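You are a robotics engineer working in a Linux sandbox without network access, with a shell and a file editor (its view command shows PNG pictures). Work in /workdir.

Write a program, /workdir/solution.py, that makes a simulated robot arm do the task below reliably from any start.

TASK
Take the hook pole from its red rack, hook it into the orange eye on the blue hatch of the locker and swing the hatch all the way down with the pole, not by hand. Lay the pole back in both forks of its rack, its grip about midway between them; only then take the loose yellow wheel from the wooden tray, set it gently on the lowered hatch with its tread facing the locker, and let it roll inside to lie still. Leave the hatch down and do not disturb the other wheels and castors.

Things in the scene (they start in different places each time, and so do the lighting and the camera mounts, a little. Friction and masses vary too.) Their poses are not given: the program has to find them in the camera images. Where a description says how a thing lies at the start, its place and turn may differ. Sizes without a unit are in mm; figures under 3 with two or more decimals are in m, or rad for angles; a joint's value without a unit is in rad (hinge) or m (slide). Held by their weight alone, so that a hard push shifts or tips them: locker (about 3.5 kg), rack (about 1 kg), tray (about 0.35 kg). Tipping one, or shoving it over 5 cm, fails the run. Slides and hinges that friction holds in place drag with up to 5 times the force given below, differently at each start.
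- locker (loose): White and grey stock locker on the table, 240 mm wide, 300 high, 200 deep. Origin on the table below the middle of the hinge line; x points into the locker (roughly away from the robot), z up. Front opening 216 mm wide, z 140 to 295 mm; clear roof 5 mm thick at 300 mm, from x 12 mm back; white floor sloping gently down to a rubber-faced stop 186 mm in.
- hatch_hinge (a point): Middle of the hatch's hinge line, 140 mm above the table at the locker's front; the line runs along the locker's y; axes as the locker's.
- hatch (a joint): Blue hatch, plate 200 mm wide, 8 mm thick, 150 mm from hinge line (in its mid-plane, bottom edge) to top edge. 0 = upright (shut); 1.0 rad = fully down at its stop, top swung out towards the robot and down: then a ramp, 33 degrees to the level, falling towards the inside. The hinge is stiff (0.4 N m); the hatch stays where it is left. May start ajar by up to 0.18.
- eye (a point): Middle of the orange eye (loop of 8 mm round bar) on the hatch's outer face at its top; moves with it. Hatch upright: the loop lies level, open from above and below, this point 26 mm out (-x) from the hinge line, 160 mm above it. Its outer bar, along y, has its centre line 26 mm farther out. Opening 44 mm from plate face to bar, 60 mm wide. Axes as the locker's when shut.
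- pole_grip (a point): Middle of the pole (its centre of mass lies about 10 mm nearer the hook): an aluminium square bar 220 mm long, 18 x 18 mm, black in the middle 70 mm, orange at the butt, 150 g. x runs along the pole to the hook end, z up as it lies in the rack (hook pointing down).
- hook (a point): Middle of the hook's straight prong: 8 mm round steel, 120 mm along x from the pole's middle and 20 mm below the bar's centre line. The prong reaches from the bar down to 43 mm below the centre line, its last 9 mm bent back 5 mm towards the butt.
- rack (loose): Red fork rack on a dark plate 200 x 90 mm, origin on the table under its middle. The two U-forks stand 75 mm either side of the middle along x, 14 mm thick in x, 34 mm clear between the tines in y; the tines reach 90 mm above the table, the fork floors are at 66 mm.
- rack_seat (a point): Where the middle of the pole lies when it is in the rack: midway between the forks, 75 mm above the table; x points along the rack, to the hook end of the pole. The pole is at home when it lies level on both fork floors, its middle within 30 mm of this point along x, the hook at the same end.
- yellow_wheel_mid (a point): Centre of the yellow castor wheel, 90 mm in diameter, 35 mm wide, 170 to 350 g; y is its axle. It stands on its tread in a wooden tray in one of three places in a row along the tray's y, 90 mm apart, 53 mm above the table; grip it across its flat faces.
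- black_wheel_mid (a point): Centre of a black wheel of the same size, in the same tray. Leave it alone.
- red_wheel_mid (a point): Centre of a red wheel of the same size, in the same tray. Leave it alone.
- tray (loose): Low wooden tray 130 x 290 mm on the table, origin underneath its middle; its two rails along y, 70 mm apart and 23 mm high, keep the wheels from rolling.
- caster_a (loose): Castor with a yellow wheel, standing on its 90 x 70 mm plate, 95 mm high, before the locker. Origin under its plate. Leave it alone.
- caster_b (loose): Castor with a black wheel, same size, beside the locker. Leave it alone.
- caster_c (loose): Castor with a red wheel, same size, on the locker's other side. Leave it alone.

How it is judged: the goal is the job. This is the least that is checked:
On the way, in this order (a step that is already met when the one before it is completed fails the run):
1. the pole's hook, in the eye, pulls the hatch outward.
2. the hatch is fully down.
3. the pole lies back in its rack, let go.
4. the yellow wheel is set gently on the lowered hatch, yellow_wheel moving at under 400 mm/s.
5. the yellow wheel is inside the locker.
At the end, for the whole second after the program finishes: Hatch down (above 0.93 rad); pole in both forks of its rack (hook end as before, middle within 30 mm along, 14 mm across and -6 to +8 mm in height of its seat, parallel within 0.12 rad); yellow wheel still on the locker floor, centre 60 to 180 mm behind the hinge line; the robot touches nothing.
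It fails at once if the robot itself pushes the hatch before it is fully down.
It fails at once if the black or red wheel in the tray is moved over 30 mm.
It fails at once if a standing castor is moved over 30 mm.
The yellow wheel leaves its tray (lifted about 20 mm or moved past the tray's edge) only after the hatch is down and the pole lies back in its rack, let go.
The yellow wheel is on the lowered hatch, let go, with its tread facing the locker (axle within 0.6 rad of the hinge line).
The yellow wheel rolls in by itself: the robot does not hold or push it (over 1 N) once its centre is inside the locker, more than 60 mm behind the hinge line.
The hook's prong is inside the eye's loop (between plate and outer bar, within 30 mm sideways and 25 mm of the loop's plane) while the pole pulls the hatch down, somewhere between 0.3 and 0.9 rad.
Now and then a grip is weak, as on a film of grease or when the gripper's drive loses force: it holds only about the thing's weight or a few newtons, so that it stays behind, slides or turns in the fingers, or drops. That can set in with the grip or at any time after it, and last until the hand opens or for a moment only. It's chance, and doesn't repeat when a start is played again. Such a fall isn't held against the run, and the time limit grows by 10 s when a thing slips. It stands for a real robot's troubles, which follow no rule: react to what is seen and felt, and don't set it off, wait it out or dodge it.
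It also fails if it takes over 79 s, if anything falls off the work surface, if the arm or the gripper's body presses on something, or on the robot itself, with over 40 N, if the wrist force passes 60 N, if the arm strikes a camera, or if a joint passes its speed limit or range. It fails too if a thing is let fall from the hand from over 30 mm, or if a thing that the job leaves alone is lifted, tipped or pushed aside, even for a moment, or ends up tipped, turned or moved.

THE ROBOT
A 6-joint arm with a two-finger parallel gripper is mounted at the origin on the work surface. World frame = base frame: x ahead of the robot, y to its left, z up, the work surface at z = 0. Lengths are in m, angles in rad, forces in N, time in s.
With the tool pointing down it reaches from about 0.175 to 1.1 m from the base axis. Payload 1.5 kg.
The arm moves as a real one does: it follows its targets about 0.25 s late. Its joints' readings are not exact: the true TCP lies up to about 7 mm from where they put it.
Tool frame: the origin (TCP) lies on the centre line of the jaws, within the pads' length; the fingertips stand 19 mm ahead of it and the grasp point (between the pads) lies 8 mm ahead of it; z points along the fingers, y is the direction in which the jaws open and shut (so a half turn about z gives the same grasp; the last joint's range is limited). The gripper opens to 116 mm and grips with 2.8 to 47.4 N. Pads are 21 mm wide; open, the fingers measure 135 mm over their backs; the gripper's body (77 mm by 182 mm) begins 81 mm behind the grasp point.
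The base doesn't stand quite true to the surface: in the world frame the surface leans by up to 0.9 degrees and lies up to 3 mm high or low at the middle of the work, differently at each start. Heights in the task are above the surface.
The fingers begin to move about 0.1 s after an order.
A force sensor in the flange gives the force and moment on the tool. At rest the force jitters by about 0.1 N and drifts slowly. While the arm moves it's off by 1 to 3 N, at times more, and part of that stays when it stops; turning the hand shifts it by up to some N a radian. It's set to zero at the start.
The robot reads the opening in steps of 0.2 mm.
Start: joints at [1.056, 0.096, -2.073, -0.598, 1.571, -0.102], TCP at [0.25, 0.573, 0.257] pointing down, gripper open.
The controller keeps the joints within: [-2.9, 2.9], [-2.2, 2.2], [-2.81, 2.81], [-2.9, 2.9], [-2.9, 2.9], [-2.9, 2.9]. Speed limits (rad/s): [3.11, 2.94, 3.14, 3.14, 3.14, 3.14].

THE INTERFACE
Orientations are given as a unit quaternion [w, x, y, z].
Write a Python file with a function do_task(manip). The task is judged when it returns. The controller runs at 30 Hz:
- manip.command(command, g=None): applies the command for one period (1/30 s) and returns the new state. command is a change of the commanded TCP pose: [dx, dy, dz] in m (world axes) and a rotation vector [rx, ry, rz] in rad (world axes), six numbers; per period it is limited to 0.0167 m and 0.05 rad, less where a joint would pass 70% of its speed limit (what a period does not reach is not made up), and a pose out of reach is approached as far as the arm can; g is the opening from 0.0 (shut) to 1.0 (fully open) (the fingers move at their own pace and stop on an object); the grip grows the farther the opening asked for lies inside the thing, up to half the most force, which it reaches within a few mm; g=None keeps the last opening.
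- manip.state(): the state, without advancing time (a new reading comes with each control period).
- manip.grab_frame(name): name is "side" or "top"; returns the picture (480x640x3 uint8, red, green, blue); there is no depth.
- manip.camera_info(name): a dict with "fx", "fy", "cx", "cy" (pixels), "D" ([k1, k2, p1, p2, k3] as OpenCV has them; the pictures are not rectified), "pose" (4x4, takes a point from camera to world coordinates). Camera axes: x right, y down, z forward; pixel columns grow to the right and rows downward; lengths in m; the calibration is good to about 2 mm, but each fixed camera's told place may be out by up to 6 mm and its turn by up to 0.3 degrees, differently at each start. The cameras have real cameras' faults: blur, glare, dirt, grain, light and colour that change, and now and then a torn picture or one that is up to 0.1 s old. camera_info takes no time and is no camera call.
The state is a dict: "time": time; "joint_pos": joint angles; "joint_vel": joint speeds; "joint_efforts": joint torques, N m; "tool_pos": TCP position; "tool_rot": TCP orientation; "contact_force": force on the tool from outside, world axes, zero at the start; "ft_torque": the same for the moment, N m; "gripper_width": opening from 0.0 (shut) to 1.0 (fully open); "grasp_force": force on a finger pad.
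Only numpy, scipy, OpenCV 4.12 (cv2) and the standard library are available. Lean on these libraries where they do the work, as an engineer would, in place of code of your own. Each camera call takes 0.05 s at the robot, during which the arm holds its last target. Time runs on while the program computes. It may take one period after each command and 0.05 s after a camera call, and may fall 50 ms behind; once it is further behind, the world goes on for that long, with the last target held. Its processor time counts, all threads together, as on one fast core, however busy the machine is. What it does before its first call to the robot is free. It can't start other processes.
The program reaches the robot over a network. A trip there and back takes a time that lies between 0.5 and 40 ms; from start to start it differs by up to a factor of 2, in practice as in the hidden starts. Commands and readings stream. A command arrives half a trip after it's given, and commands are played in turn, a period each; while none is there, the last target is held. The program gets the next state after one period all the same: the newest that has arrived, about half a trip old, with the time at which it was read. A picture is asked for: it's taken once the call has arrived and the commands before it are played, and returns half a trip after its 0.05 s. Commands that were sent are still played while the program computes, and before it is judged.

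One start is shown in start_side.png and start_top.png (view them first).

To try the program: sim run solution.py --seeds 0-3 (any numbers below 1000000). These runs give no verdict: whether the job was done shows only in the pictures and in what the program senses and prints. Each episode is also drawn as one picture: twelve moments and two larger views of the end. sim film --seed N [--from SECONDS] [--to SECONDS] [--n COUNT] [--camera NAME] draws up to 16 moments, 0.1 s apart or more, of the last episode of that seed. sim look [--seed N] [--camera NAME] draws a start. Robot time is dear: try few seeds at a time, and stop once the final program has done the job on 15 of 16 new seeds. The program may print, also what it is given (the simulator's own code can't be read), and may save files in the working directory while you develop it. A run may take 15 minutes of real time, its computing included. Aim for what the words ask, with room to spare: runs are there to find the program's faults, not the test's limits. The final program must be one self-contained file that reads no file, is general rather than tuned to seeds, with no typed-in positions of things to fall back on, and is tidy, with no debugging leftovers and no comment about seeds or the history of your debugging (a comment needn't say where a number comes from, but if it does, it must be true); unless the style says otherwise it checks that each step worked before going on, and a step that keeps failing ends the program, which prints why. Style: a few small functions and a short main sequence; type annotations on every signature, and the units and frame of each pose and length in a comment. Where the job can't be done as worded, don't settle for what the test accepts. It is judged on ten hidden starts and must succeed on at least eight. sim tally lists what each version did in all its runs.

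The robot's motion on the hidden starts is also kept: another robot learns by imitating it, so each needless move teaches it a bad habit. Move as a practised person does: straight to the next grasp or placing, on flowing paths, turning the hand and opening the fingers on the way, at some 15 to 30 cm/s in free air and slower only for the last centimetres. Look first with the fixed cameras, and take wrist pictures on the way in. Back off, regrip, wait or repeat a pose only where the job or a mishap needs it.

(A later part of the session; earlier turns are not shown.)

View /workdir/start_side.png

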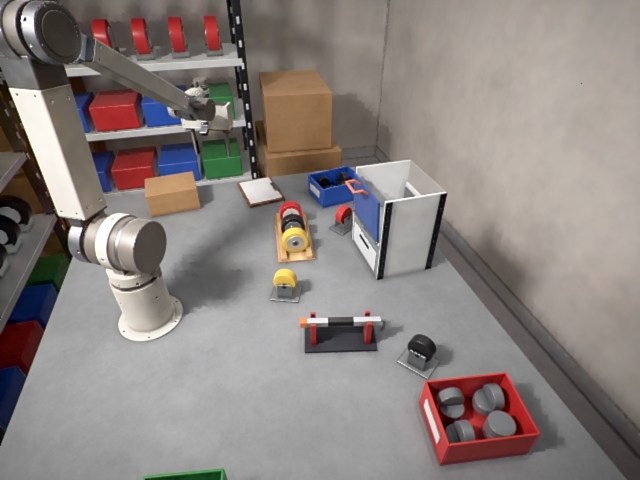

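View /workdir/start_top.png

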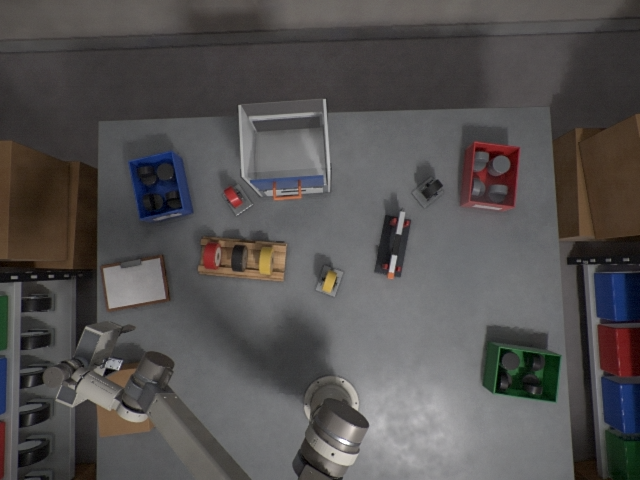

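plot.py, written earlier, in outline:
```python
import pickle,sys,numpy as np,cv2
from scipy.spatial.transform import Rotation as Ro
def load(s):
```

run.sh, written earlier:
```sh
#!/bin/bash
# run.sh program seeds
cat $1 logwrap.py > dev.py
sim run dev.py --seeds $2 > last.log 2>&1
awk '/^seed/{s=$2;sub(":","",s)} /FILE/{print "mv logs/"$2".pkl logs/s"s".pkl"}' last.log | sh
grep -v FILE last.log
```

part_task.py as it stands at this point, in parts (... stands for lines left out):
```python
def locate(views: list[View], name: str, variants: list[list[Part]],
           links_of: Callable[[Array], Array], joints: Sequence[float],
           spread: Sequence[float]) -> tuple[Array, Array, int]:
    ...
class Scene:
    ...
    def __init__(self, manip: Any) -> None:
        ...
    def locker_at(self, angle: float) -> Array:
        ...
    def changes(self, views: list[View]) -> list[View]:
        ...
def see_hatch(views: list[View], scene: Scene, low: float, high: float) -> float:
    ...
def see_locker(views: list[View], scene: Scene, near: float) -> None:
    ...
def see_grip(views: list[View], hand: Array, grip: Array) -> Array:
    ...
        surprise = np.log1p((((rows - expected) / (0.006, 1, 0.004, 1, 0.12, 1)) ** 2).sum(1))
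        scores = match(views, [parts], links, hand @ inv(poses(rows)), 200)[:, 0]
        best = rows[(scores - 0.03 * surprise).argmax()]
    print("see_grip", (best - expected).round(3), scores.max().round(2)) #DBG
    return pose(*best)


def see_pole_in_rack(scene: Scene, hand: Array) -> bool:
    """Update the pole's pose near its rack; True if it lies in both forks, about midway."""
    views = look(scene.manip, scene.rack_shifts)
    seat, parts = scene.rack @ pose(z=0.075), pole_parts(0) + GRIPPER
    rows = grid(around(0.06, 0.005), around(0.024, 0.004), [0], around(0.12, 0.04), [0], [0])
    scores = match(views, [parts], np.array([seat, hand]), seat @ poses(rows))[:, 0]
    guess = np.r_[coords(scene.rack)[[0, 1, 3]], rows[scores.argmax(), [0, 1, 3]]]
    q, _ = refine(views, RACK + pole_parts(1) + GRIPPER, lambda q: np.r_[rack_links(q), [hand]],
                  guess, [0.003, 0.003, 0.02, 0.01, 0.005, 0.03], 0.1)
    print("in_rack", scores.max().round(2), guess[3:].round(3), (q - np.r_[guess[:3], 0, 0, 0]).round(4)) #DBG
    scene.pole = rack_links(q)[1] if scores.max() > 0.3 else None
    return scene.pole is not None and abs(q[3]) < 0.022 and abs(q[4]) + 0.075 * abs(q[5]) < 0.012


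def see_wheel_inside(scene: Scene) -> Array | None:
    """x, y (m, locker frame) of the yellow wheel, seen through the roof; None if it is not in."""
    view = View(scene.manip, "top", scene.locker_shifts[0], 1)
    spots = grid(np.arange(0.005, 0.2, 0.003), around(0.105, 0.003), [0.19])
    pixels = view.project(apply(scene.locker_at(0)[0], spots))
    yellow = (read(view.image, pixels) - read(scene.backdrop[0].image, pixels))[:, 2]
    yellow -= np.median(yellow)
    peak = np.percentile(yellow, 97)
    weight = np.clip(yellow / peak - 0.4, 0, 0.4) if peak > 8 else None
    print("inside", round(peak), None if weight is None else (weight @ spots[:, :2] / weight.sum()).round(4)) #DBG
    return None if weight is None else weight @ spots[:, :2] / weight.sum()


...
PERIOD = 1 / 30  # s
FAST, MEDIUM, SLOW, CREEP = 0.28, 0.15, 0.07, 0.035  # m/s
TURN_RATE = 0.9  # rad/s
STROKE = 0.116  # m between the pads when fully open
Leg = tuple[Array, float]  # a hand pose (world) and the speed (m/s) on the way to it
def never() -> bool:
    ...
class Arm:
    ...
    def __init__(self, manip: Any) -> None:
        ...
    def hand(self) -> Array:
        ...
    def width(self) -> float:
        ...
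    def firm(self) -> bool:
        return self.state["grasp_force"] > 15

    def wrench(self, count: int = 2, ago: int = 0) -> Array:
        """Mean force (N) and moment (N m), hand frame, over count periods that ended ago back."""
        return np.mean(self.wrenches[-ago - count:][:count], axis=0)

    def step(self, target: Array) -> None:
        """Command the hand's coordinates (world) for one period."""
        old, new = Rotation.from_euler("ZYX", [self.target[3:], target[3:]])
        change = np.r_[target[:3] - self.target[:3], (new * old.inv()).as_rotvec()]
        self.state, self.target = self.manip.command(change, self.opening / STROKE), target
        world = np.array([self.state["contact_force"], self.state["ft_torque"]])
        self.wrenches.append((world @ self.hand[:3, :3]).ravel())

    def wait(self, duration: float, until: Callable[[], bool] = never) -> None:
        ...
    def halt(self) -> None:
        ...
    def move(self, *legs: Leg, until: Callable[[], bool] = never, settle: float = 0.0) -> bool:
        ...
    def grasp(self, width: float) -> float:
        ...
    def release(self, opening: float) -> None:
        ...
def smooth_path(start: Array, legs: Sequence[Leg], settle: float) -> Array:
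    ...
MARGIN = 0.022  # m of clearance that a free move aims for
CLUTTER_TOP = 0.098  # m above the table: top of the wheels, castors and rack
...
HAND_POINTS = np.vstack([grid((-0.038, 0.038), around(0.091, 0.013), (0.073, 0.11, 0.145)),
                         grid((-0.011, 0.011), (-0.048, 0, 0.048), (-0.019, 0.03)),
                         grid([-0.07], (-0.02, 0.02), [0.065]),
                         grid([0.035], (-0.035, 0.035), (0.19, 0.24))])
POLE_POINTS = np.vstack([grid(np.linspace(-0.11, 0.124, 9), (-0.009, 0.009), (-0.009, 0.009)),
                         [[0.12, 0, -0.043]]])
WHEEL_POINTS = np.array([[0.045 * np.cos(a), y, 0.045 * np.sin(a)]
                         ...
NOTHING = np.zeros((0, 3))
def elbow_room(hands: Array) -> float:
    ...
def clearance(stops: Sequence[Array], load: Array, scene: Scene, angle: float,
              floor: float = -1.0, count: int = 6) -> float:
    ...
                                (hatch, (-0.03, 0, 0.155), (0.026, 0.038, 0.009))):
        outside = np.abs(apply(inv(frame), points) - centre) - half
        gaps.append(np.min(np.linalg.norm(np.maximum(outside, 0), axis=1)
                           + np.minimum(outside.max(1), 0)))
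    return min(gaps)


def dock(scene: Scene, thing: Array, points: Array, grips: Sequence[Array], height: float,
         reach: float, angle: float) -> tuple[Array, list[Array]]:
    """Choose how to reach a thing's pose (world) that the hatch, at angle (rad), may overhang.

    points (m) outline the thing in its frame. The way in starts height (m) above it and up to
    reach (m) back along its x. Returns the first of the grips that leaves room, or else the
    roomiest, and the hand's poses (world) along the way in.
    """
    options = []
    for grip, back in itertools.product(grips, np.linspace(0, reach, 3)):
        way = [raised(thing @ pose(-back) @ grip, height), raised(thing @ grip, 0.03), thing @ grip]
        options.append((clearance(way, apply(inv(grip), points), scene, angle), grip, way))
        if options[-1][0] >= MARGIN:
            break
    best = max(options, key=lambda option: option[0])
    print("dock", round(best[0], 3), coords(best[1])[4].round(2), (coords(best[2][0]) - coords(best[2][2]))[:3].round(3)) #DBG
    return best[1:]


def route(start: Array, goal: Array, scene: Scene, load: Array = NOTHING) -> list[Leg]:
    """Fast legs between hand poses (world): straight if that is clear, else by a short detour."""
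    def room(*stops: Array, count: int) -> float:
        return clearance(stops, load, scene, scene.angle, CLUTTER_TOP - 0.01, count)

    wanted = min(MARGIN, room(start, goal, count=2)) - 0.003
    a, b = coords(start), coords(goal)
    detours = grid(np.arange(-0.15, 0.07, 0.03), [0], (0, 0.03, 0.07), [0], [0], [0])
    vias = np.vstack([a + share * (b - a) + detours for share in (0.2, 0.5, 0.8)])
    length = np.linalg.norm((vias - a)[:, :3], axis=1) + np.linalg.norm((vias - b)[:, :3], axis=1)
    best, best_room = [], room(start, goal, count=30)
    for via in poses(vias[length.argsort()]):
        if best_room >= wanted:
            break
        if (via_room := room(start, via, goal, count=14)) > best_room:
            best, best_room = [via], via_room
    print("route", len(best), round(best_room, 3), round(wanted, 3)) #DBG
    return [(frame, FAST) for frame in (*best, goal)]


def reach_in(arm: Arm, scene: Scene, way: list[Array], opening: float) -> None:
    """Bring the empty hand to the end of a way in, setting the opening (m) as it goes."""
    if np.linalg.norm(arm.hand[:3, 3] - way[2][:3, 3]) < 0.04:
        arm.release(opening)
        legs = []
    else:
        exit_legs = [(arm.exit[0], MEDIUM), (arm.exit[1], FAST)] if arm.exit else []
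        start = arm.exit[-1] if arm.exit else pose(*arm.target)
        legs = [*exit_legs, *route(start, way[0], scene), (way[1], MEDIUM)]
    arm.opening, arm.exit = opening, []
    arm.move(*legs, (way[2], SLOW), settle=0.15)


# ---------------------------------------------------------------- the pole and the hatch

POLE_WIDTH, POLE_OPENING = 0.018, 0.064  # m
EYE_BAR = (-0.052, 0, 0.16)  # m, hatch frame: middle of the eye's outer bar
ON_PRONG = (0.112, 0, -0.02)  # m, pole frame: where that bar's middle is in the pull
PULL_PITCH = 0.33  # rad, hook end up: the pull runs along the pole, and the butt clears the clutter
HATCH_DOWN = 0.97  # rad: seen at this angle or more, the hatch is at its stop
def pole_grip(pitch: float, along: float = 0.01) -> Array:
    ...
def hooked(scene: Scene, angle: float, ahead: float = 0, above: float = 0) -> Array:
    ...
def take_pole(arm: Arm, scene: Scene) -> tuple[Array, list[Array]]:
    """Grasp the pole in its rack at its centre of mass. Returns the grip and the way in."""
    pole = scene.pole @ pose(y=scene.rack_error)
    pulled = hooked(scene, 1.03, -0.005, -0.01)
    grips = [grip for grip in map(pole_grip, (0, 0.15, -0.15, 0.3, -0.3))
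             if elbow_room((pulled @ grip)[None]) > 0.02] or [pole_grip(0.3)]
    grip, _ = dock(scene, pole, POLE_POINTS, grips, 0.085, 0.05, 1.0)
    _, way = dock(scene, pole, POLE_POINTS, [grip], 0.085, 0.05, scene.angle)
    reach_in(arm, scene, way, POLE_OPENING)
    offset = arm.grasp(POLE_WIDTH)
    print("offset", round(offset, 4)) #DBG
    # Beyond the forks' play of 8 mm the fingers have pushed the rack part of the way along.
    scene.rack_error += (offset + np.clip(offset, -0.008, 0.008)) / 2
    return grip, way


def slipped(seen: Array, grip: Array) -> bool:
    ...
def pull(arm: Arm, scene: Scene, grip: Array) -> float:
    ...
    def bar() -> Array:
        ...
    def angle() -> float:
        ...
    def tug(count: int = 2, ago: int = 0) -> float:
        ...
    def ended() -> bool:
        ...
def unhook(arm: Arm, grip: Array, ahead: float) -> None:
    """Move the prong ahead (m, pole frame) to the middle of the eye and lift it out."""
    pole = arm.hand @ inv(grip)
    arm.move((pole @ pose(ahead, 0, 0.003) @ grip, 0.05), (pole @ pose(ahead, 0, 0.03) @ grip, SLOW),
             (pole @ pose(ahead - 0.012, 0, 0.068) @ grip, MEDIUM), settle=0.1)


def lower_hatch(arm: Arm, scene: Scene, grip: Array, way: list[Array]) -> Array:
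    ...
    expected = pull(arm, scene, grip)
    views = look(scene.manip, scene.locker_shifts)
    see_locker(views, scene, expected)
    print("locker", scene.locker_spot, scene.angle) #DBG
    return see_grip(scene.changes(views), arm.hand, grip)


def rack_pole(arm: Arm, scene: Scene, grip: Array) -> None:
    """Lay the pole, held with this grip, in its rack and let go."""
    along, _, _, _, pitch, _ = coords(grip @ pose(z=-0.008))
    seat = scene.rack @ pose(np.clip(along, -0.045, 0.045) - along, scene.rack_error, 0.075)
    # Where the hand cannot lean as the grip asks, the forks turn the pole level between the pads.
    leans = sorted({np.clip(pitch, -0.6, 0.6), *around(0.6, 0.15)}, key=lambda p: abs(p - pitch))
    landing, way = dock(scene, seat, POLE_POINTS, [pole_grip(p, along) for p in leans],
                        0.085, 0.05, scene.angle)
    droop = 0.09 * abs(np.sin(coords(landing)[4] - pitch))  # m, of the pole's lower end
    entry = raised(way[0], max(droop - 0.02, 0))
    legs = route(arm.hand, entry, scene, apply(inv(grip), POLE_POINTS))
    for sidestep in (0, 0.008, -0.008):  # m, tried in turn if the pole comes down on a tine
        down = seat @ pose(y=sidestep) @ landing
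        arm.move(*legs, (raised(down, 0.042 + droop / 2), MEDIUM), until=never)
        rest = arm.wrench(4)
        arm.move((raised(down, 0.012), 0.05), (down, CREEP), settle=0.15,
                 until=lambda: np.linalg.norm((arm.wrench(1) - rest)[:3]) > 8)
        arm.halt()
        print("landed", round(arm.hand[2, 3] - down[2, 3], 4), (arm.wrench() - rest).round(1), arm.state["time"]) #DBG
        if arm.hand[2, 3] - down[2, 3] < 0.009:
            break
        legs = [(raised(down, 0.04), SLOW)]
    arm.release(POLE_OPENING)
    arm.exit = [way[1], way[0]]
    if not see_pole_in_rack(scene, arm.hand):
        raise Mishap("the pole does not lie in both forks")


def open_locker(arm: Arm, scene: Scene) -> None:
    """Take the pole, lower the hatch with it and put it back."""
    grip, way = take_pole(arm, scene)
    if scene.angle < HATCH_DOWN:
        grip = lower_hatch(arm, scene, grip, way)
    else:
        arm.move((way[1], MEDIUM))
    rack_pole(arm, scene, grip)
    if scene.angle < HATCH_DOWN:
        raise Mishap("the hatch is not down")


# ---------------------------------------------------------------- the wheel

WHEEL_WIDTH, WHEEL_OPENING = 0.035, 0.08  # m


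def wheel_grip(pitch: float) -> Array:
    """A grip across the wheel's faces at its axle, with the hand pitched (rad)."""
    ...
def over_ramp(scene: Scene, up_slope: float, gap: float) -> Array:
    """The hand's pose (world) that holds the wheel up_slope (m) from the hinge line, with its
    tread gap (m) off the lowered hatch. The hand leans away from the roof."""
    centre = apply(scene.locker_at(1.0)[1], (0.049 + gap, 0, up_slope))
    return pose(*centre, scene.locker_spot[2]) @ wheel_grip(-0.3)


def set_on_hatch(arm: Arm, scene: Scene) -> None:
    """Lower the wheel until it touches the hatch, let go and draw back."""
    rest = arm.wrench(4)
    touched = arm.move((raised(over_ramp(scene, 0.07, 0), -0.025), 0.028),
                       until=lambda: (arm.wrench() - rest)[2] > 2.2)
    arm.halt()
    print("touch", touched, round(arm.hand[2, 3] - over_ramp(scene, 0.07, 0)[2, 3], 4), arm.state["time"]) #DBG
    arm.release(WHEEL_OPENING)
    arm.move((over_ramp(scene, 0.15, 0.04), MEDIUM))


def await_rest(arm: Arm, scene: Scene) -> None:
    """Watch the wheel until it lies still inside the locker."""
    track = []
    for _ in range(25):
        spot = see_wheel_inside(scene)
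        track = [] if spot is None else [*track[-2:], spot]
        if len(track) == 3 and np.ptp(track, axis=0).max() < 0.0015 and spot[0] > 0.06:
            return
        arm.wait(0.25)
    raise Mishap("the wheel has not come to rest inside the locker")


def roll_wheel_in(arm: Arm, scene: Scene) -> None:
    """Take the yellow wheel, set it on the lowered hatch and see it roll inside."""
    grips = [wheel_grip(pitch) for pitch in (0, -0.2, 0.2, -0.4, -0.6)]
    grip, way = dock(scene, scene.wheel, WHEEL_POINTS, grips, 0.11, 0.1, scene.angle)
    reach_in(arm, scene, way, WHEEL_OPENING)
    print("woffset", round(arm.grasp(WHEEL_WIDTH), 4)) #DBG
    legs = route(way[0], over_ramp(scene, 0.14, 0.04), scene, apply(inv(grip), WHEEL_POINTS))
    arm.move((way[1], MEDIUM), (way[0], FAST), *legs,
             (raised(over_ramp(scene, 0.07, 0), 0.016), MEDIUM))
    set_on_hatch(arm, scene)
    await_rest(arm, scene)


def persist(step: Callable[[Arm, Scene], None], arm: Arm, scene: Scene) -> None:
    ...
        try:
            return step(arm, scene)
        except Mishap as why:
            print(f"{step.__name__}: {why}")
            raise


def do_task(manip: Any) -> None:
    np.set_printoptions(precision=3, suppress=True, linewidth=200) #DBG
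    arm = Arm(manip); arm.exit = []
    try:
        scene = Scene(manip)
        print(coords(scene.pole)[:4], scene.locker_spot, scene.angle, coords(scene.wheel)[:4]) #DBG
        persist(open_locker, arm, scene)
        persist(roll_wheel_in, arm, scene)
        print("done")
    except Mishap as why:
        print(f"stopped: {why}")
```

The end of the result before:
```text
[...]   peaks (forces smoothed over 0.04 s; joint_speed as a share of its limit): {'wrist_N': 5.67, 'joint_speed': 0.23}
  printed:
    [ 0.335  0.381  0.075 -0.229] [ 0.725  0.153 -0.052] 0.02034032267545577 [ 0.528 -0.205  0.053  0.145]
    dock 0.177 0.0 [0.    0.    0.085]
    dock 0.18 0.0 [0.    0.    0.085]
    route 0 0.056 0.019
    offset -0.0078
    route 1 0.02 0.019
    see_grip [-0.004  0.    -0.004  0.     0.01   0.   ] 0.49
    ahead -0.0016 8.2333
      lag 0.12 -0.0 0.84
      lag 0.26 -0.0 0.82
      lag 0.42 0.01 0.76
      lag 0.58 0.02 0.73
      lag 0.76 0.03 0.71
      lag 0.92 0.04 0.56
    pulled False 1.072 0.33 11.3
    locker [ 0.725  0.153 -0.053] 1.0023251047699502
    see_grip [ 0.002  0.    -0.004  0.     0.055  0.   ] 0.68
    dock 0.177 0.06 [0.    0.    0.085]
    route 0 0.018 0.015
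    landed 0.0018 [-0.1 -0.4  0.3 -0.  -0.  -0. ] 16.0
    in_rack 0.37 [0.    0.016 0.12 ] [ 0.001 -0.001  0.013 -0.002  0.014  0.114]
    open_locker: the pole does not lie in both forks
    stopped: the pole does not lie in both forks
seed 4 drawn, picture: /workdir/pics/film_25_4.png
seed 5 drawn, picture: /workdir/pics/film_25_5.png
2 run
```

```bash
cd /workdir; cat > t12.py <<'E'
from plot import *
P=[]
for s,t0,t1 in((4,7,16),(9,8.5,18),(8,7,15.5)):
    D,fr,_=load(s); t=D['time']; k=(t>t0)&(t<t1); loc=lambda v:np.einsum('nji,nj->ni',D['R'],v)
    F=loc(D['contact_force'])[k]; T=loc(D['ft_torque'])[k]
    P+=[panel(t[k],F-F[:5].mean(0),'F %d'%s,H=200),panel(t[k],T-T[:5].mean(0),'T',H=250)]
    print(s,D['joint_pos'].min(0).round(2))
cv2.imwrite('plot.png',np.vstack(P))
z=lambda a:cv2.resize(a[:,:,::-1],None,fx=3,fy=3,interpolation=cv2.INTER_CUBIC)
I=[]
for s in(4,9,8):
    D,fr,_=load(s); I.append(np.vstack([z([f for f in fr if f[0]=='top'][-1][2][100:330,210:450]),z([f for f in fr if f[0]=='side'][-1][2][160:390,230:470])]))
cv2.imwrite('a.png',np.hstack(I))
E
python3 t12.py; sim film --seed 4 --from 23.3 --to 24.8 --n 16 --camera top
```

View /workdir/plot.png

View /workdir/a.png

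```text
4 [-0.5  -0.28 -2.66 -1.45  1.56 -0.57]
9 [-0.65 -0.31 -2.74 -2.13  1.57 -0.62]
8 [ 0.06 -0.49 -2.72 -1.14  1.55 -0.1 ]
picture: /workdir/pics/part_2_4.png
```

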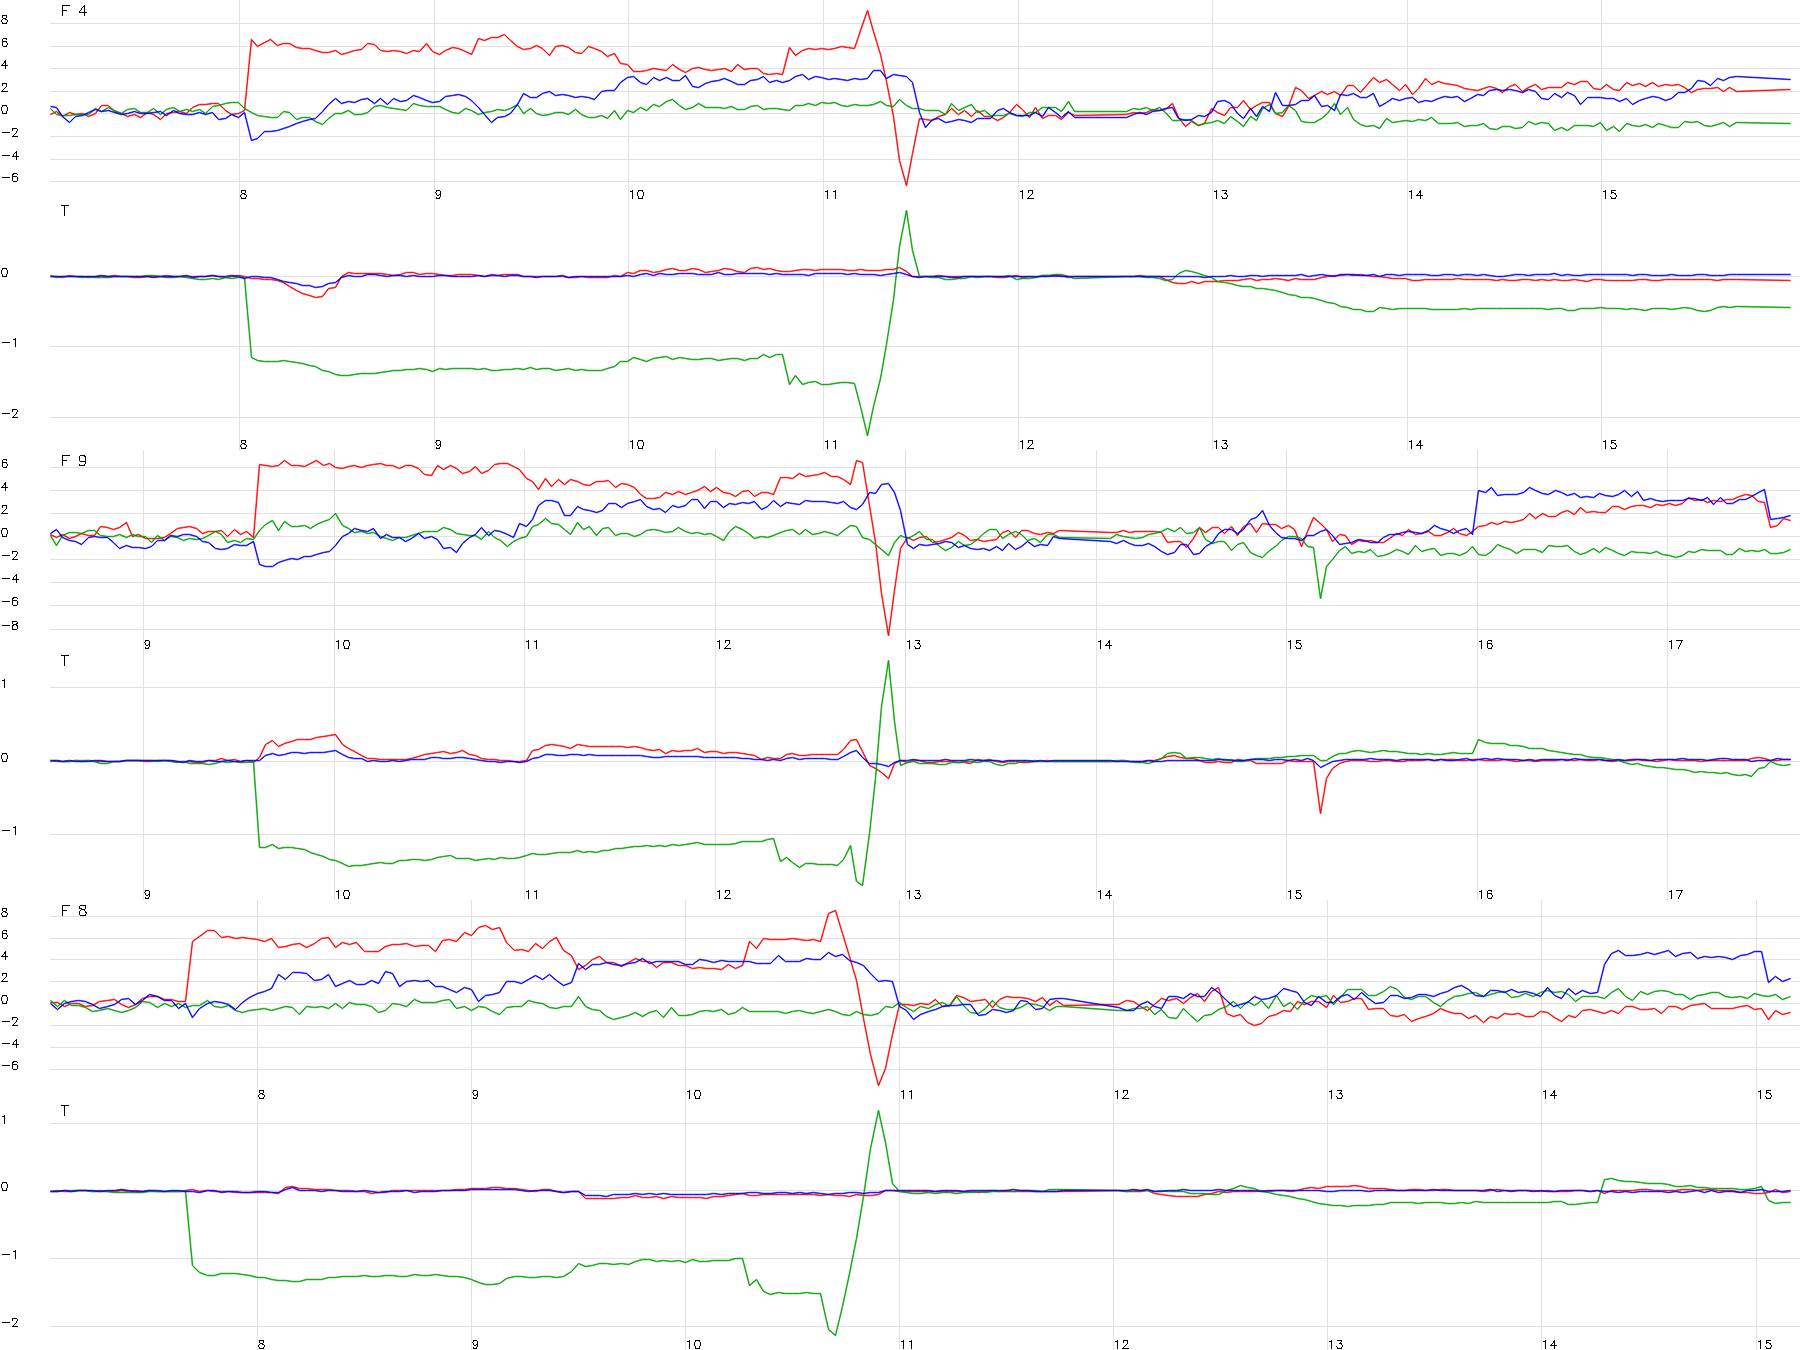

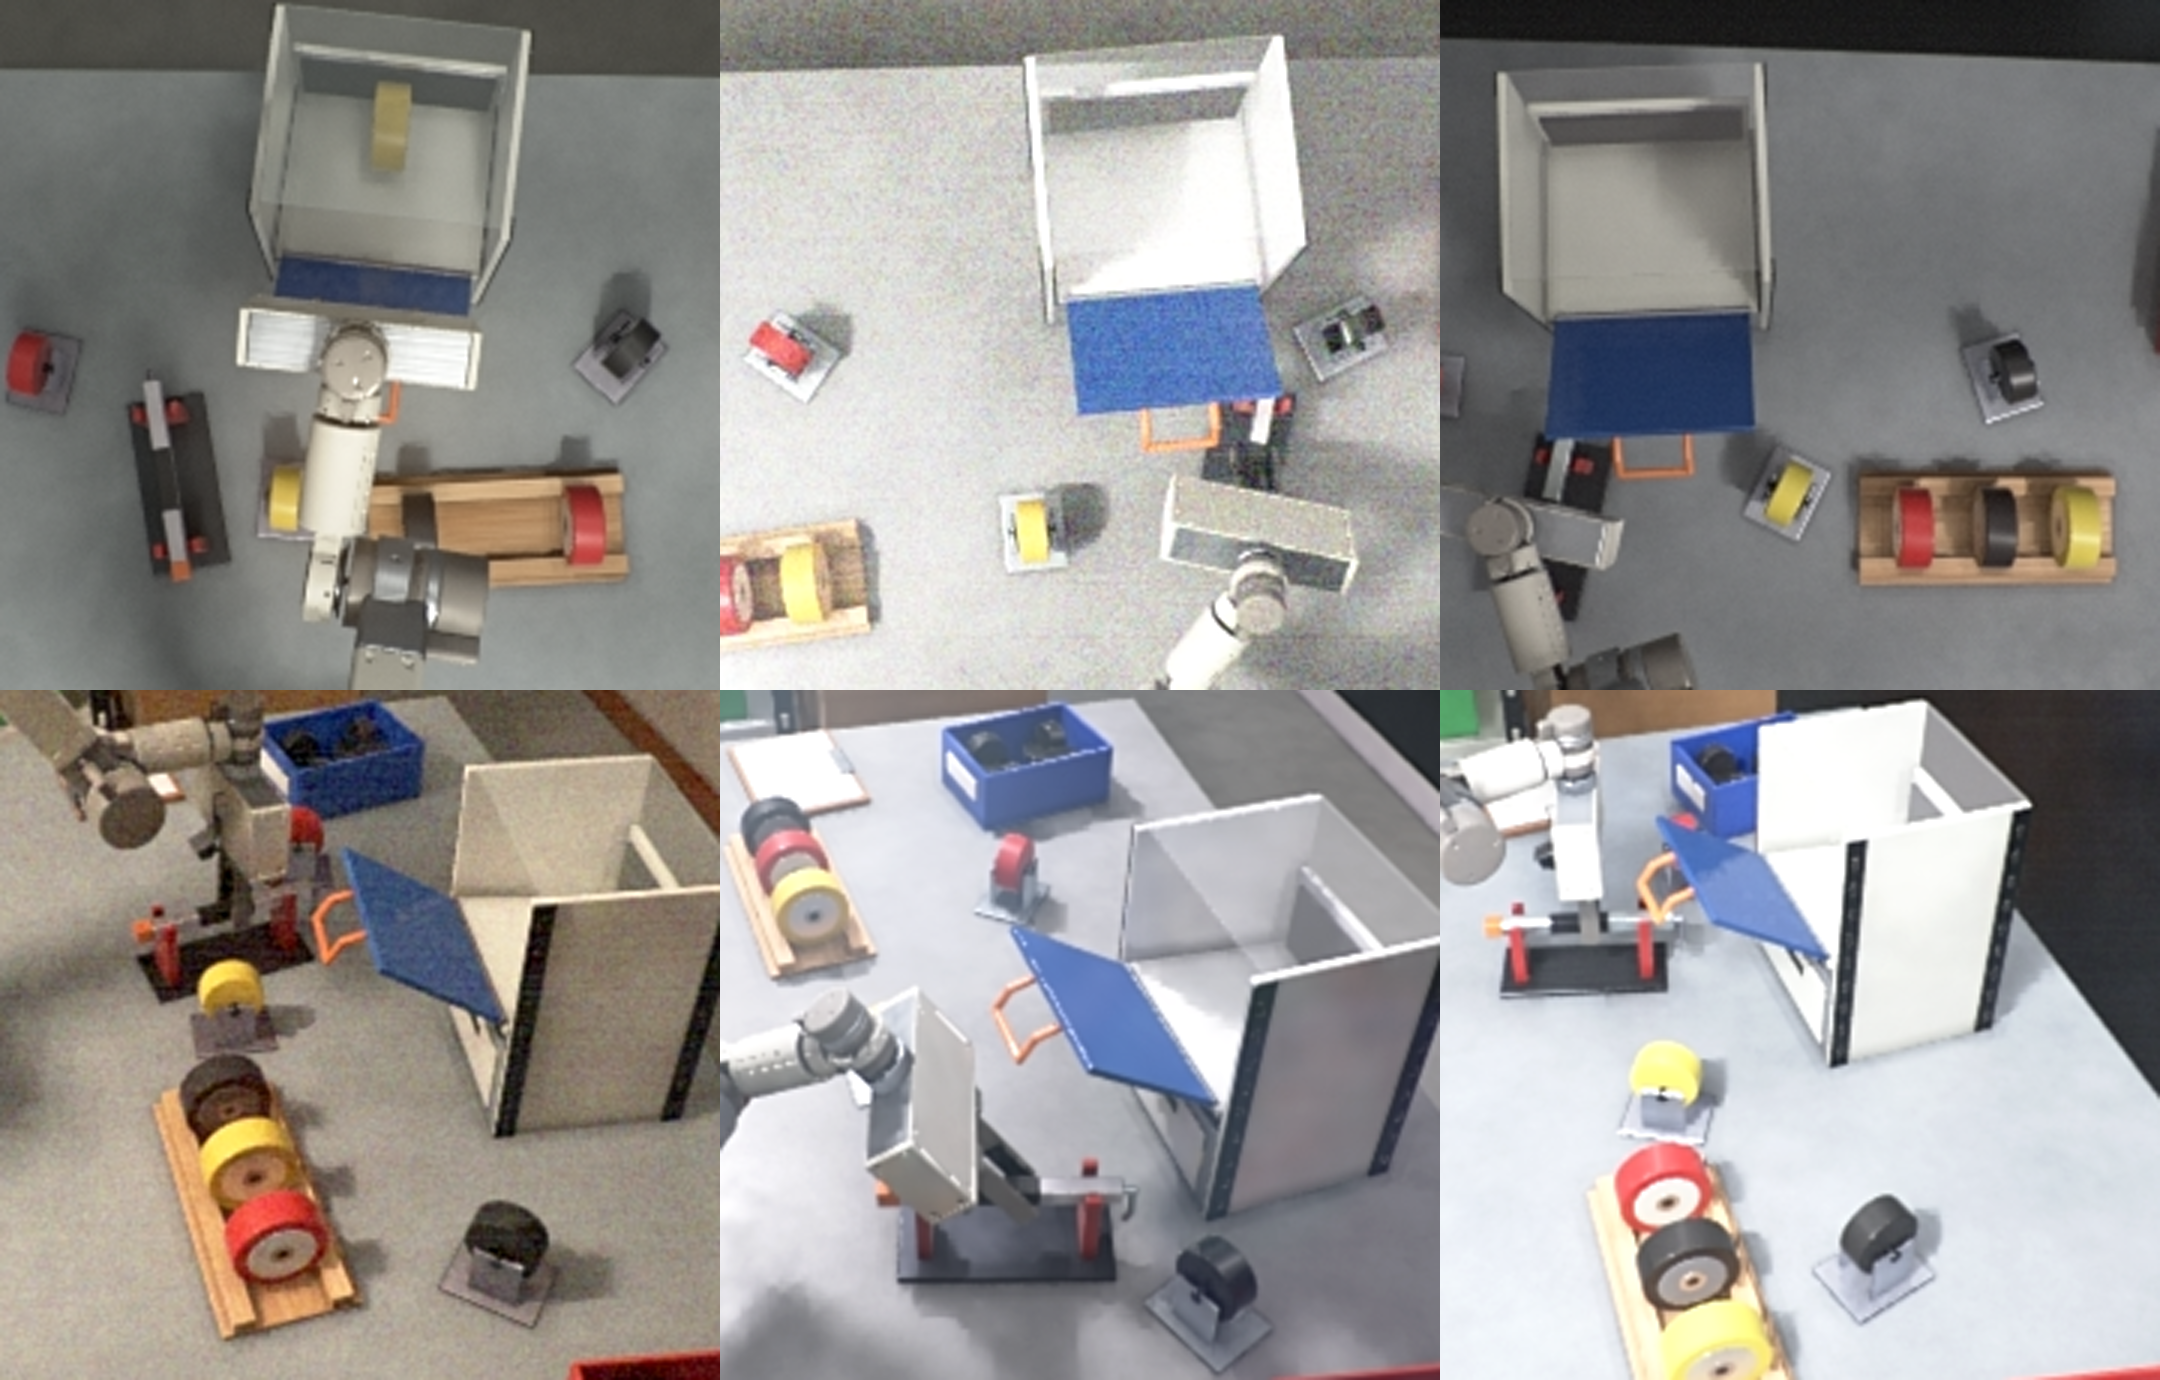

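```bash
cd /workdir; python3 - <<'E'
s=open('part_task.py').read()
def cut(a,b,new):
    global s
    i=s.index(a); j=s.index(b,i) if b else len(s); s=s[:i]+new+s[j:]
cut('def see_pole_in_rack','def see_wheel_inside','''def see_pole_in_rack(views: list[View], scene: Scene) -> bool:
    """Update the pole's pose, or set it to None if it is not on the rack.

    True if it lies in both forks, about midway.
    """
    seat, hatch = scene.rack @ pose(z=0.075), scene.locker_at(scene.angle)[1]
    masks = [box(-1, "hidden", (-6, 6), (-103, 103), (0, 153))]
    rows = grid(around(0.06, 0.005), around(0.021, 0.003), [0], around(0.12, 0.04), [0], [0])
    scores = match(views, [pole_parts(0) + masks], np.array([seat, hatch]), seat @ poses(rows))[:, 0]
    scores -= 0.03 * np.log1p(((rows[:, [0, 1, 3]] / (0.008, 0.004, 0.04)) ** 2).sum(1))
    guess = np.r_[coords(scene.rack)[[0, 1, 3]], rows[scores.argmax(), [0, 1, 3]]]
    q, _ = refine(views, RACK + pole_parts(1) + masks, lambda q: np.r_[rack_links(q), [hatch]],
                  guess, [0.003, 0.003, 0.02, 0.01, 0.005, 0.03], 0.1)
    print("in_rack", scores.max().round(2), guess[3:].round(3), (q - np.r_[guess[:3], 0, 0, 0]).round(4)) #DBG
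    scene.pole = rack_links(q)[1] if scores.max() > 0.3 else None
    return scene.pole is not None and abs(q[3]) < 0.024 and abs(q[4]) + 0.075 * abs(q[5]) < 0.013


''')
s=s.replace("yellow = (read(view.image, pixels) - read(scene.backdrop[0].image, pixels))[:, 2]","yellow = read(view.image, pixels)[:, 2]")
cut('def dock(','def route(','''def dock(scene: Scene, thing: Array, points: Array, grips: Sequence[Array], height: float,
         angle: float, held: Array | None = None) -> tuple[Array, list[Array]]:
    """Choose how to reach a thing's place (world) that the hatch, at angle (rad), may overhang.

    points (m) outline the thing in its frame. The way in starts height (m) above it and, if need
    be, back along its x. If it is brought there with the grip held, the hand changes from that
    to the chosen grip on the way. Returns the first of the grips that leaves room, or else the
    roomiest, and the hand's three poses (world) along the way in.
    """
    options = []
    for grip, back in itertools.product(grips, (0, 0.03, 0.06, 0.1)):
        first = grip if held is None else held
        half = pose(*(coords(first) + coords(grip)) / 2)
        way = [raised(thing @ pose(-back) @ first, height),
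               raised(thing @ pose(-min(back, 0.02)) @ half, 0.04), thing @ grip]
        room = min(clearance(way[:2], apply(inv(first), points), scene, angle),
                   clearance(way[1:], apply(inv(grip), points), scene, angle))
        options.append((room - 0.0001 * len(options), grip, way))
        if room >= MARGIN:
            break
    best = max(options, key=lambda option: option[0])
    print("dock", round(best[0], 3), coords(best[1])[4].round(2), (coords(best[2][0]) - coords(best[2][2]))[:3].round(3)) #DBG
    return best[1:]


''')
cut('def reach_in(','# ---------------------------------------------------------------- the pole','''def travel(arm: Arm, scene: Scene, goal: Array) -> list[Leg]:
    """Legs that lift the empty hand out of the clutter and bring it to goal (world)."""
    x, y, z, yaw, pitch, roll = arm.target
    if z > 0.14:
        return route(pose(*arm.target), goal, scene)
    _, way = dock(scene, pose(x, y, z, yaw), NOTHING, [pose(pitch=pitch, roll=roll)],
                  0.165 - z, scene.angle)
    return [(way[1], MEDIUM), (way[0], FAST), *route(way[0], goal, scene)]


def reach_in(arm: Arm, scene: Scene, way: list[Array], opening: float) -> None:
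    """Bring the empty hand to the end of a way in, setting the opening (m) as it goes."""
    arm.opening = opening
    arm.move(*travel(arm, scene, way[0]), (way[1], FAST), (raised(way[2], 0.02), MEDIUM),
             (way[2], SLOW), settle=0.15)


''')
s=s.replace("grips, 0.085, 0.05, 1.0)","grips, 0.085, 1.0)").replace("[grip], 0.085, 0.05, scene.angle)","[grip], 0.085, scene.angle)")
s=s.replace("""    arm.move((pole @ pose(ahead, 0, 0.003) @ grip, 0.05), (pole @ pose(ahead, 0, 0.03) @ grip, SLOW),
             (pole @ pose(ahead - 0.012, 0, 0.068) @ grip, MEDIUM), settle=0.1)""",
"""    stops = ((0.2 * ahead, 0.008, CREEP), (ahead, 0.016, SLOW), (ahead, 0.035, SLOW),  # x, z, speed
             (ahead - 0.014, 0.072, MEDIUM))
    arm.move(*((pole @ pose(x, 0, z) @ grip, speed) for x, z, speed in stops), settle=0.1)""")
cut('def rack_pole(','def open_locker','''def rack_pole(arm: Arm, scene: Scene, grip: Array) -> None:
    """Lay the pole, held with this grip, in its rack and let go."""
    along, _, _, _, pitch, _ = coords(grip @ pose(z=-0.008))
    seat = scene.rack @ pose(np.clip(along, -0.045, 0.045) - along, scene.rack_error, 0.075)
    # Where the hand cannot lean as the grip asks, the forks turn the pole level between the pads.
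    lean = np.clip(pitch, -0.6, 0.6)
    grips = [pole_grip(p, along) for p in (lean, *np.arange(lean - 0.15, -0.7, -0.15))]
    _, way = dock(scene, seat, POLE_POINTS, grips, 0.085, scene.angle, grips[0])
    droop = 0.12 * abs(np.sin(pitch - lean))  # m, of the pole's lower end
    legs = route(arm.hand, raised(way[0], droop), scene, apply(inv(grip), POLE_POINTS))
    for sidestep in (0, 0.008, -0.008):  # m, tried in turn if the pole comes down on a tine
        low, down = pose(*sidestep * seat[:3, 1]) @ way[1:]
        arm.move(*legs, (raised(low, droop), MEDIUM), (raised(down, 0.012), 0.05), (down, CREEP),
                 until=lambda: arm.hand[2, 3] < low[2, 3] + droop and arm.jolt() > 8, settle=0.15)
        arm.halt()
        print("landed", round(arm.hand[2, 3] - down[2, 3], 4), arm.state["time"]) #DBG
        if arm.hand[2, 3] - down[2, 3] < 0.009:
            break
        legs = [(low, SLOW)]
    arm.release(POLE_OPENING)
    scene.pole_home = True


''')
s=s.replace('''    def step(self''','''    def jolt(self) -> float:
        """Rise (N) of the force that pushes the hand back up its fingers, over the last 0.3 s."""
        return (self.wrench(2) - self.wrench(5, 6))[2]

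    def step(self''')
cut('def open_locker','# ---------------------------------------------------------------- the wheel','''def use_pole(arm: Arm, scene: Scene) -> None:
    """Take the pole, lower the hatch with it and put it back."""
    grip, way = take_pole(arm, scene)
    scene.pole_home = False
    if scene.angle < HATCH_DOWN:
        grip = lower_hatch(arm, scene, grip, way)
    else:
        arm.move((way[1], MEDIUM))
    rack_pole(arm, scene, grip)
    if scene.angle < HATCH_DOWN:
        raise Mishap("the hatch is not down")


''')
cut('def set_on_hatch','def await_rest','''def take_wheel(arm: Arm, scene: Scene) -> tuple[Array, list[Array]]:
    """Grasp the standing yellow wheel. Returns the grip and the way in."""
    grips = [wheel_grip(pitch) for pitch in (0, -0.2, 0.2, -0.4, -0.6)]
    grip, way = dock(scene, scene.wheel, WHEEL_POINTS, grips, 0.11, scene.angle)
    reach_in(arm, scene, way, WHEEL_OPENING)
    print("woffset", round(arm.grasp(WHEEL_WIDTH), 4)) #DBG
    return grip, way


def set_on_hatch(arm: Arm, scene: Scene, grip: Array, way: list[Array]) -> None:
    """Carry the wheel to the hatch, lower it until it touches, let go and draw back."""
    down = over_ramp(scene, 0.07, 0)
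    legs = route(way[0], over_ramp(scene, 0.14, 0.04), scene, apply(inv(grip), WHEEL_POINTS))

    def touches() -> bool:
        gap = np.linalg.norm(arm.hand[:3, 3] - down[:3, 3])
        return gap < 0.07 and arm.jolt() > (2 if gap < 0.02 else 5)

    touched = arm.move((way[1], MEDIUM), (way[0], FAST), *legs, (raised(down, 0.02), MEDIUM),
                       (raised(down, -0.025), 0.028), until=touches)
    arm.halt()
    print("touch", touched, round(arm.hand[2, 3] - down[2, 3], 4), arm.state["time"]) #DBG
    arm.release(WHEEL_OPENING)
    arm.move((over_ramp(scene, 0.15, 0.04), MEDIUM))


''')
cut('def roll_wheel_in',None,'''def do_task(manip: Any) -> None:
    np.set_printoptions(precision=3, suppress=True, linewidth=200) #DBG
    arm = Arm(manip)
    try:
        scene = Scene(manip)
        print(coords(scene.pole)[:4], scene.locker_spot, scene.angle, coords(scene.wheel)[:4]) #DBG
        use_pole(arm, scene)
        grip, way = take_wheel(arm, scene)
        if not see_pole_in_rack(look(manip, scene.rack_shifts), scene):
            print("POLE NOT HOME")
        set_on_hatch(arm, scene, grip, way)
        await_rest(arm, scene)
        print("done")
    except Mishap as why:
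        print(f"stopped: {why}", arm.state["time"])
''')
open('part_task.py','w').write(s)
E
cat part_vision.py part_task.py > p2.py; ./run.sh p2.py 9; ./run.sh p2.py 11-17
```

```text
seed 9: ran (28.23 s, 1.04 s of it while the program computed)
  peaks (forces smoothed over 0.04 s; joint_speed as a share of its limit): {'wrist_N': 7.1, 'joint_speed': 0.48}
  printed:
    [ 0.519 -0.221  0.075 -0.24 ] [ 0.695 -0.119  0.063] 0.12760228067384388 [0.397 0.271 0.053 0.12 ]
    dock -0.003 -0.15 [0.    0.    0.085]
    dock 0.052 -0.15 [0.    0.    0.085]
    route 0 0.052 0.019
    offset -0.005
    route 1 0.019 0.019
    see_grip [ 0.002  0.     0.     0.    -0.015  0.   ] 0.48
    ahead 0.0 9.2833
    pulled True 1.068 1.2 12.0167
    locker [ 0.695 -0.119  0.069] 0.9906847017180964
    see_grip [0.002 0.    0.    0.    0.05  0.   ] 0.69
    dock 0.003 -0.7 [-0.025  0.006  0.087]
    route 1 0.018 0.015
    landed 0.002 16.35
    dock 0.147 0.0 [0.   0.   0.11]
    dock 0.018 -0.7 [-0.029  0.007  0.087]
    route 0 0.029 0.019
    woffset -0.0067
    in_rack 0.66 [0. 0. 0.] [-0.    -0.    -0.    -0.     0.001 -0.001]
    route 1 0.023 0.019
    touch True -0.0003 24.7167
    inside 44 [ 0.127 -0.015]
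    inside 43 [ 0.141 -0.001]
    inside 43 [ 0.14  -0.001]
    inside 43 [ 0.141 -0.001]
    done
seed 9 drawn, picture: /workdir/pics/film_26_9.png
1 run
seed 11: ran (17.83 s, 0.99 s of it while the program computed)
  peaks (forces smoothed over 0.04 s; joint_speed as a share of its limit): {'wrist_N': 8.51, 'joint_speed': 0.24}
  printed:
    [0.375 0.371 0.075 0.231] [ 0.663 -0.096 -0.115] 0.06046198120511817 [ 0.355 -0.217  0.053 -0.053]
    dock 0.237 0.15 [0.    0.    0.085]
    dock 0.237 0.15 [0.    0.    0.085]
    route 0 0.054 0.019
    offset -0.0028
    route 1 0.019 0.019
    see_grip [-0.002  0.     0.     0.     0.015  0.   ] 0.42
    ahead -0.0006 8.2667
    pulled False 1.073 0.9 11.2667
    locker [ 0.661 -0.097 -0.11 ] 0.9673950506265246
    see_grip [-0.002  0.     0.     0.     0.15   0.   ] 0.61
    dock 0.272 0.3 [0.    0.    0.085]
    route 0 0.019 0.018
    landed 0.0019 16.3
    stopped: the hatch is not down 16.5333
seed 12: ran (29.76 s, 0.94 s of it while the program computed)
  peaks (forces smoothed over 0.04 s; joint_speed as a share of its limit): {'wrist_N': 7.62, 'joint_speed': 0.29}
  printed:
    [ 0.461 -0.271  0.075  0.2  ] [ 0.664  0.178 -0.078] 0.08761042830245186 [ 0.387  0.316  0.053 -0.01 ]
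    dock 0.21 0.0 [0.    0.    0.085]
    dock 0.21 0.0 [0.    0.    0.085]
    route 0 0.056 0.019
    offset -0.0056
    route 1 0.026 0.019
    see_grip [ 0.004  0.    -0.004  0.    -0.015  0.   ] 0.64
    ahead 0.0047 10.1833
    pulled False 1.072 1.0 13.0833
    locker [ 0.663  0.178 -0.074] 0.9950441938153334
    see_grip [ 0.004  0.    -0.004  0.     0.055  0.   ] 0.73
    dock 0.228 0.06 [0.    0.    0.085]
    route 1 0.018 0.015
    landed 0.0033 18.325
    dock 0.074 0.0 [0.   0.   0.11]
    dock 0.229 0.05 [0.    0.    0.083]
    route 0 0.057 0.019
    woffset -0.0072
    in_rack 0.67 [ 0.005 -0.003  0.   ] [-0.     0.     0.004  0.005 -0.003  0.013]
    route 1 0.02 0.019
    touch True 0.0023 26.25
    inside 69 [0.114 0.017]
    inside 68 [0.141 0.013]
    inside 68 [0.141 0.013]
    inside 46 [0.14  0.013]
    done
seed 13: ran (29.52 s, 1.06 s of it while the program computed)
  peaks (forces smoothed over 0.04 s; joint_speed as a share of its limit): {'wrist_N': 7.1, 'joint_speed': 0.27}
  printed:
    [0.42  0.3   0.075 0.195] [ 0.639  0.042 -0.064] 0.026270202453823027 [ 0.365 -0.35   0.053 -0.17 ]
    dock 0.075 0.3 [0.    0.    0.085]
    dock 0.133 0.3 [0.    0.    0.085]
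    route 0 0.053 0.019
    offset -0.0028
    route 1 0.023 0.019
    see_grip [ 0.002  0.     0.     0.    -0.07   0.   ] 0.39
    ahead 0.0018 7.675
    pulled False 1.074 0.82 10.775
    locker [ 0.636  0.041 -0.055] 0.9756600830285067
    see_grip [ 0.     0.     0.     0.    -0.015  0.   ] 0.32
    dock 0.073 0.29 [0.    0.    0.085]
    route 1 0.009 0.006
    landed 0.002 15.175
    dock 0.172 0.0 [0.   0.   0.11]
    dock 0.073 0.28 [0.    0.    0.085]
    route 1 0.027 0.019
    woffset -0.0045
    in_rack 0.6 [0.    0.006 0.   ] [ 0.    -0.     0.001  0.     0.006  0.005]
    route 1 0.023 0.019
    touch True 0.0 24.0417
    inside 68 [ 0.101 -0.061]
    inside 70 [ 0.103 -0.052]
    inside 69 [ 0.111 -0.03 ]
    inside 68 [0.123 0.007]
    inside 45 [0.137 0.046]
    inside 41 [0.143 0.052]
    inside 40 [0.143 0.051]
    inside 36 [0.143 0.053]
    inside 39 [0.144 0.052]
    inside 39 [0.143 0.051]
    done
seed 14: ran (27.49 s, 1.03 s of it while the program computed)
  peaks (forces smoothed over 0.04 s; joint_speed as a share of its limit): {'wrist_N': 7.79, 'joint_speed': 0.32}
  printed:
    [ 0.384 -0.174  0.075 -0.016] [0.673 0.081 0.091] 0.12878332945329007 [ 0.464  0.149  0.053 -0.011]
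    dock 0.112 0.15 [0.    0.    0.085]
    dock 0.132 0.15 [0.    0.    0.085]
    route 0 0.054 0.019
    offset -0.0034
    route 1 0.024 0.019
    see_grip [ 0.    0.    0.    0.   -0.05  0.  ] 0.55
    ahead 0.0004 9.275
    pulled False 1.072 0.93 12.075
    locker [0.672 0.08  0.091] 1.0180559301575545
    see_grip [ 0.002  0.    -0.006  0.     0.085  0.   ] 0.64
    dock 0.1 0.23 [0.    0.    0.085]
    route 1 0.023 0.019
    landed 0.0023 16.4333
    dock 0.023 -0.2 [-0.03  0.    0.11]
    dock 0.099 0.23 [0.    0.    0.085]
    route 0 0.056 0.019
    woffset -0.0051
    in_rack 0.74 [0.005 0.    0.   ] [-0.    -0.     0.005  0.002 -0.001  0.007]
    route 1 0.023 0.019
    touch True -0.0006 23.625
    inside 14 [ 0.117 -0.009]
    inside 47 [0.139 0.003]
    inside 80 [0.141 0.004]
    inside 85 [0.141 0.003]
    inside 66 [0.141 0.003]
    done
seed 15: ran (27.62 s, 1.03 s of it while the program computed)
  peaks (forces smoothed over 0.04 s; joint_speed as a share of its limit): {'wrist_N': 8.81, 'joint_speed': 0.3}
  printed:
    [ 0.391  0.221  0.075 -0.028] [ 0.636  0.018 -0.109] 0.10726926527884245 [ 0.462 -0.332  0.053  0.117]
    dock 0.039 0.3 [0.    0.    0.085]
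    dock 0.109 0.3 [0.    0.    0.085]
    route 0 0.053 0.019
    offset -0.0034
    route 1 0.028 0.019
    see_grip [-0.004  0.     0.     0.    -0.035  0.   ] 0.47
    ahead -0.0 7.85
    pulled False 1.073 0.85 10.7167
    locker [ 0.634  0.019 -0.11 ] 1.0082234482905417
    see_grip [-0.004  0.    -0.002  0.     0.     0.   ] 0.47
    dock 0.033 0.3 [0.    0.    0.085]
    route 1 0.012 0.009
    landed 0.002 14.9417
    dock 0.171 0.0 [0.   0.   0.11]
    dock 0.033 0.3 [0.    0.    0.085]
    route 1 0.028 0.019
    woffset -0.0029
    in_rack 0.63 [0.    0.003 0.   ] [-0.     0.     0.001 -0.002  0.002  0.001]
    route 1 0.023 0.019
    touch True 0.0036 23.1083
    inside 66 [ 0.114 -0.049]
    inside 64 [ 0.115 -0.055]
    inside 63 [ 0.115 -0.055]
    inside 54 [ 0.115 -0.057]
    inside 67 [ 0.116 -0.055]
    inside 61 [ 0.116 -0.055]
    inside 61 [ 0.115 -0.055]
    done
seed 16: ran (27.15 s, 0.92 s of it while the program computed)
  peaks (forces smoothed over 0.04 s; joint_speed as a share of its limit): {'wrist_N': 7.74, 'joint_speed': 0.3}
  printed:
    [ 0.465 -0.225  0.075 -0.231] [ 0.663 -0.022 -0.037] 0.1290595045827812 [ 0.449  0.175  0.053 -0.218]
    dock 0.033 0.15 [0.    0.    0.085]
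    dock 0.087 0.15 [0.    0.    0.085]
    route 0 0.054 0.019
    offset 0.0
    route 1 0.021 0.019
    see_grip [ 0.002  0.     0.     0.    -0.015  0.   ] 0.42
    ahead 0.0036 9.1583
    pulled False 1.072 0.96 11.9583
    locker [ 0.66  -0.023 -0.035] 0.9924061777562646
    see_grip [ 0.006  0.    -0.002  0.     0.095  0.   ] 0.62
    dock 0.032 0.24 [0.    0.    0.085]
    route 1 0.018 0.018
    landed 0.0021 16.4083
    dock 0.063 0.0 [0.   0.   0.11]
    dock 0.033 0.24 [0.    0.    0.085]
    route 1 0.024 0.019
    woffset 0.0
    in_rack 0.67 [ 0.005 -0.003  0.   ] [ 0.    -0.     0.002  0.006 -0.003 -0.002]
    route 1 0.024 0.019
    touch True -0.0008 23.9583
    inside 80 [0.138 0.   ]
    inside 80 [0.138 0.001]
    inside 80 [0.138 0.   ]
    done
seed 17: ran (31.67 s, 1.04 s of it while the program computed)
  peaks (forces smoothed over 0.04 s; joint_speed as a share of its limit): {'wrist_N': 26.02, 'joint_speed': 0.29}
  printed:
    [ 0.459 -0.263  0.075  0.117] [ 0.683 -0.151 -0.034] 0.05880142495911197 [ 0.438  0.364  0.053 -0.006]
    dock 0.017 0.0 [-0.03  -0.003  0.085]
    dock 0.09 0.0 [0.    0.    0.085]
    route 0 0.056 0.019
    offset 0.005
    route 1 0.026 0.019
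    see_grip [ 0.002  0.     0.     0.    -0.065  0.   ] 0.58
    ahead 0.002 9.3
    pulled False 1.073 0.95 12.3
    locker [ 0.681 -0.151 -0.033] 0.9898127646525545
    see_grip [ 0.002  0.    -0.004  0.     0.085  0.   ] 0.71
    dock 0.027 -0.06 [-0.029 -0.003  0.085]
    route 1 0.019 0.018
    landed 0.0149 16.0333
    landed 0.0131 16.1
    landed 0.0021 18.2333
    dock 0.237 0.0 [0.   0.   0.11]
    dock 0.024 -0.07 [0.    0.    0.085]
    route 0 0.041 0.019
    woffset -0.011
    in_rack 0.66 [0. 0. 0.] [ 0.002  0.002 -0.01  -0.001  0.001  0.018]
    route 1 0.024 0.019
    touch True -0.0064 27.4833
    inside 48 [ 0.12  -0.031]
    inside 70 [ 0.128 -0.011]
    inside 66 [0.141 0.021]
    inside 40 [0.159 0.058]
    inside 41 [0.159 0.059]
    inside 41 [0.159 0.058]
    done
seed 11 drawn, picture: /workdir/pics/film_33_11.png
seed 12 drawn, picture: /workdir/pics/film_33_12.png
seed 13 drawn, picture: /workdir/pics/film_33_13.png
seed 14 drawn, picture: /workdir/pics/film_33_14.png
seed 15 drawn, picture: /workdir/pics/film_33_15.png
seed 16 drawn, picture: /workdir/pics/film_33_16.png
seed 17 drawn, picture: /workdir/pics/film_33_17.png
7 run
```

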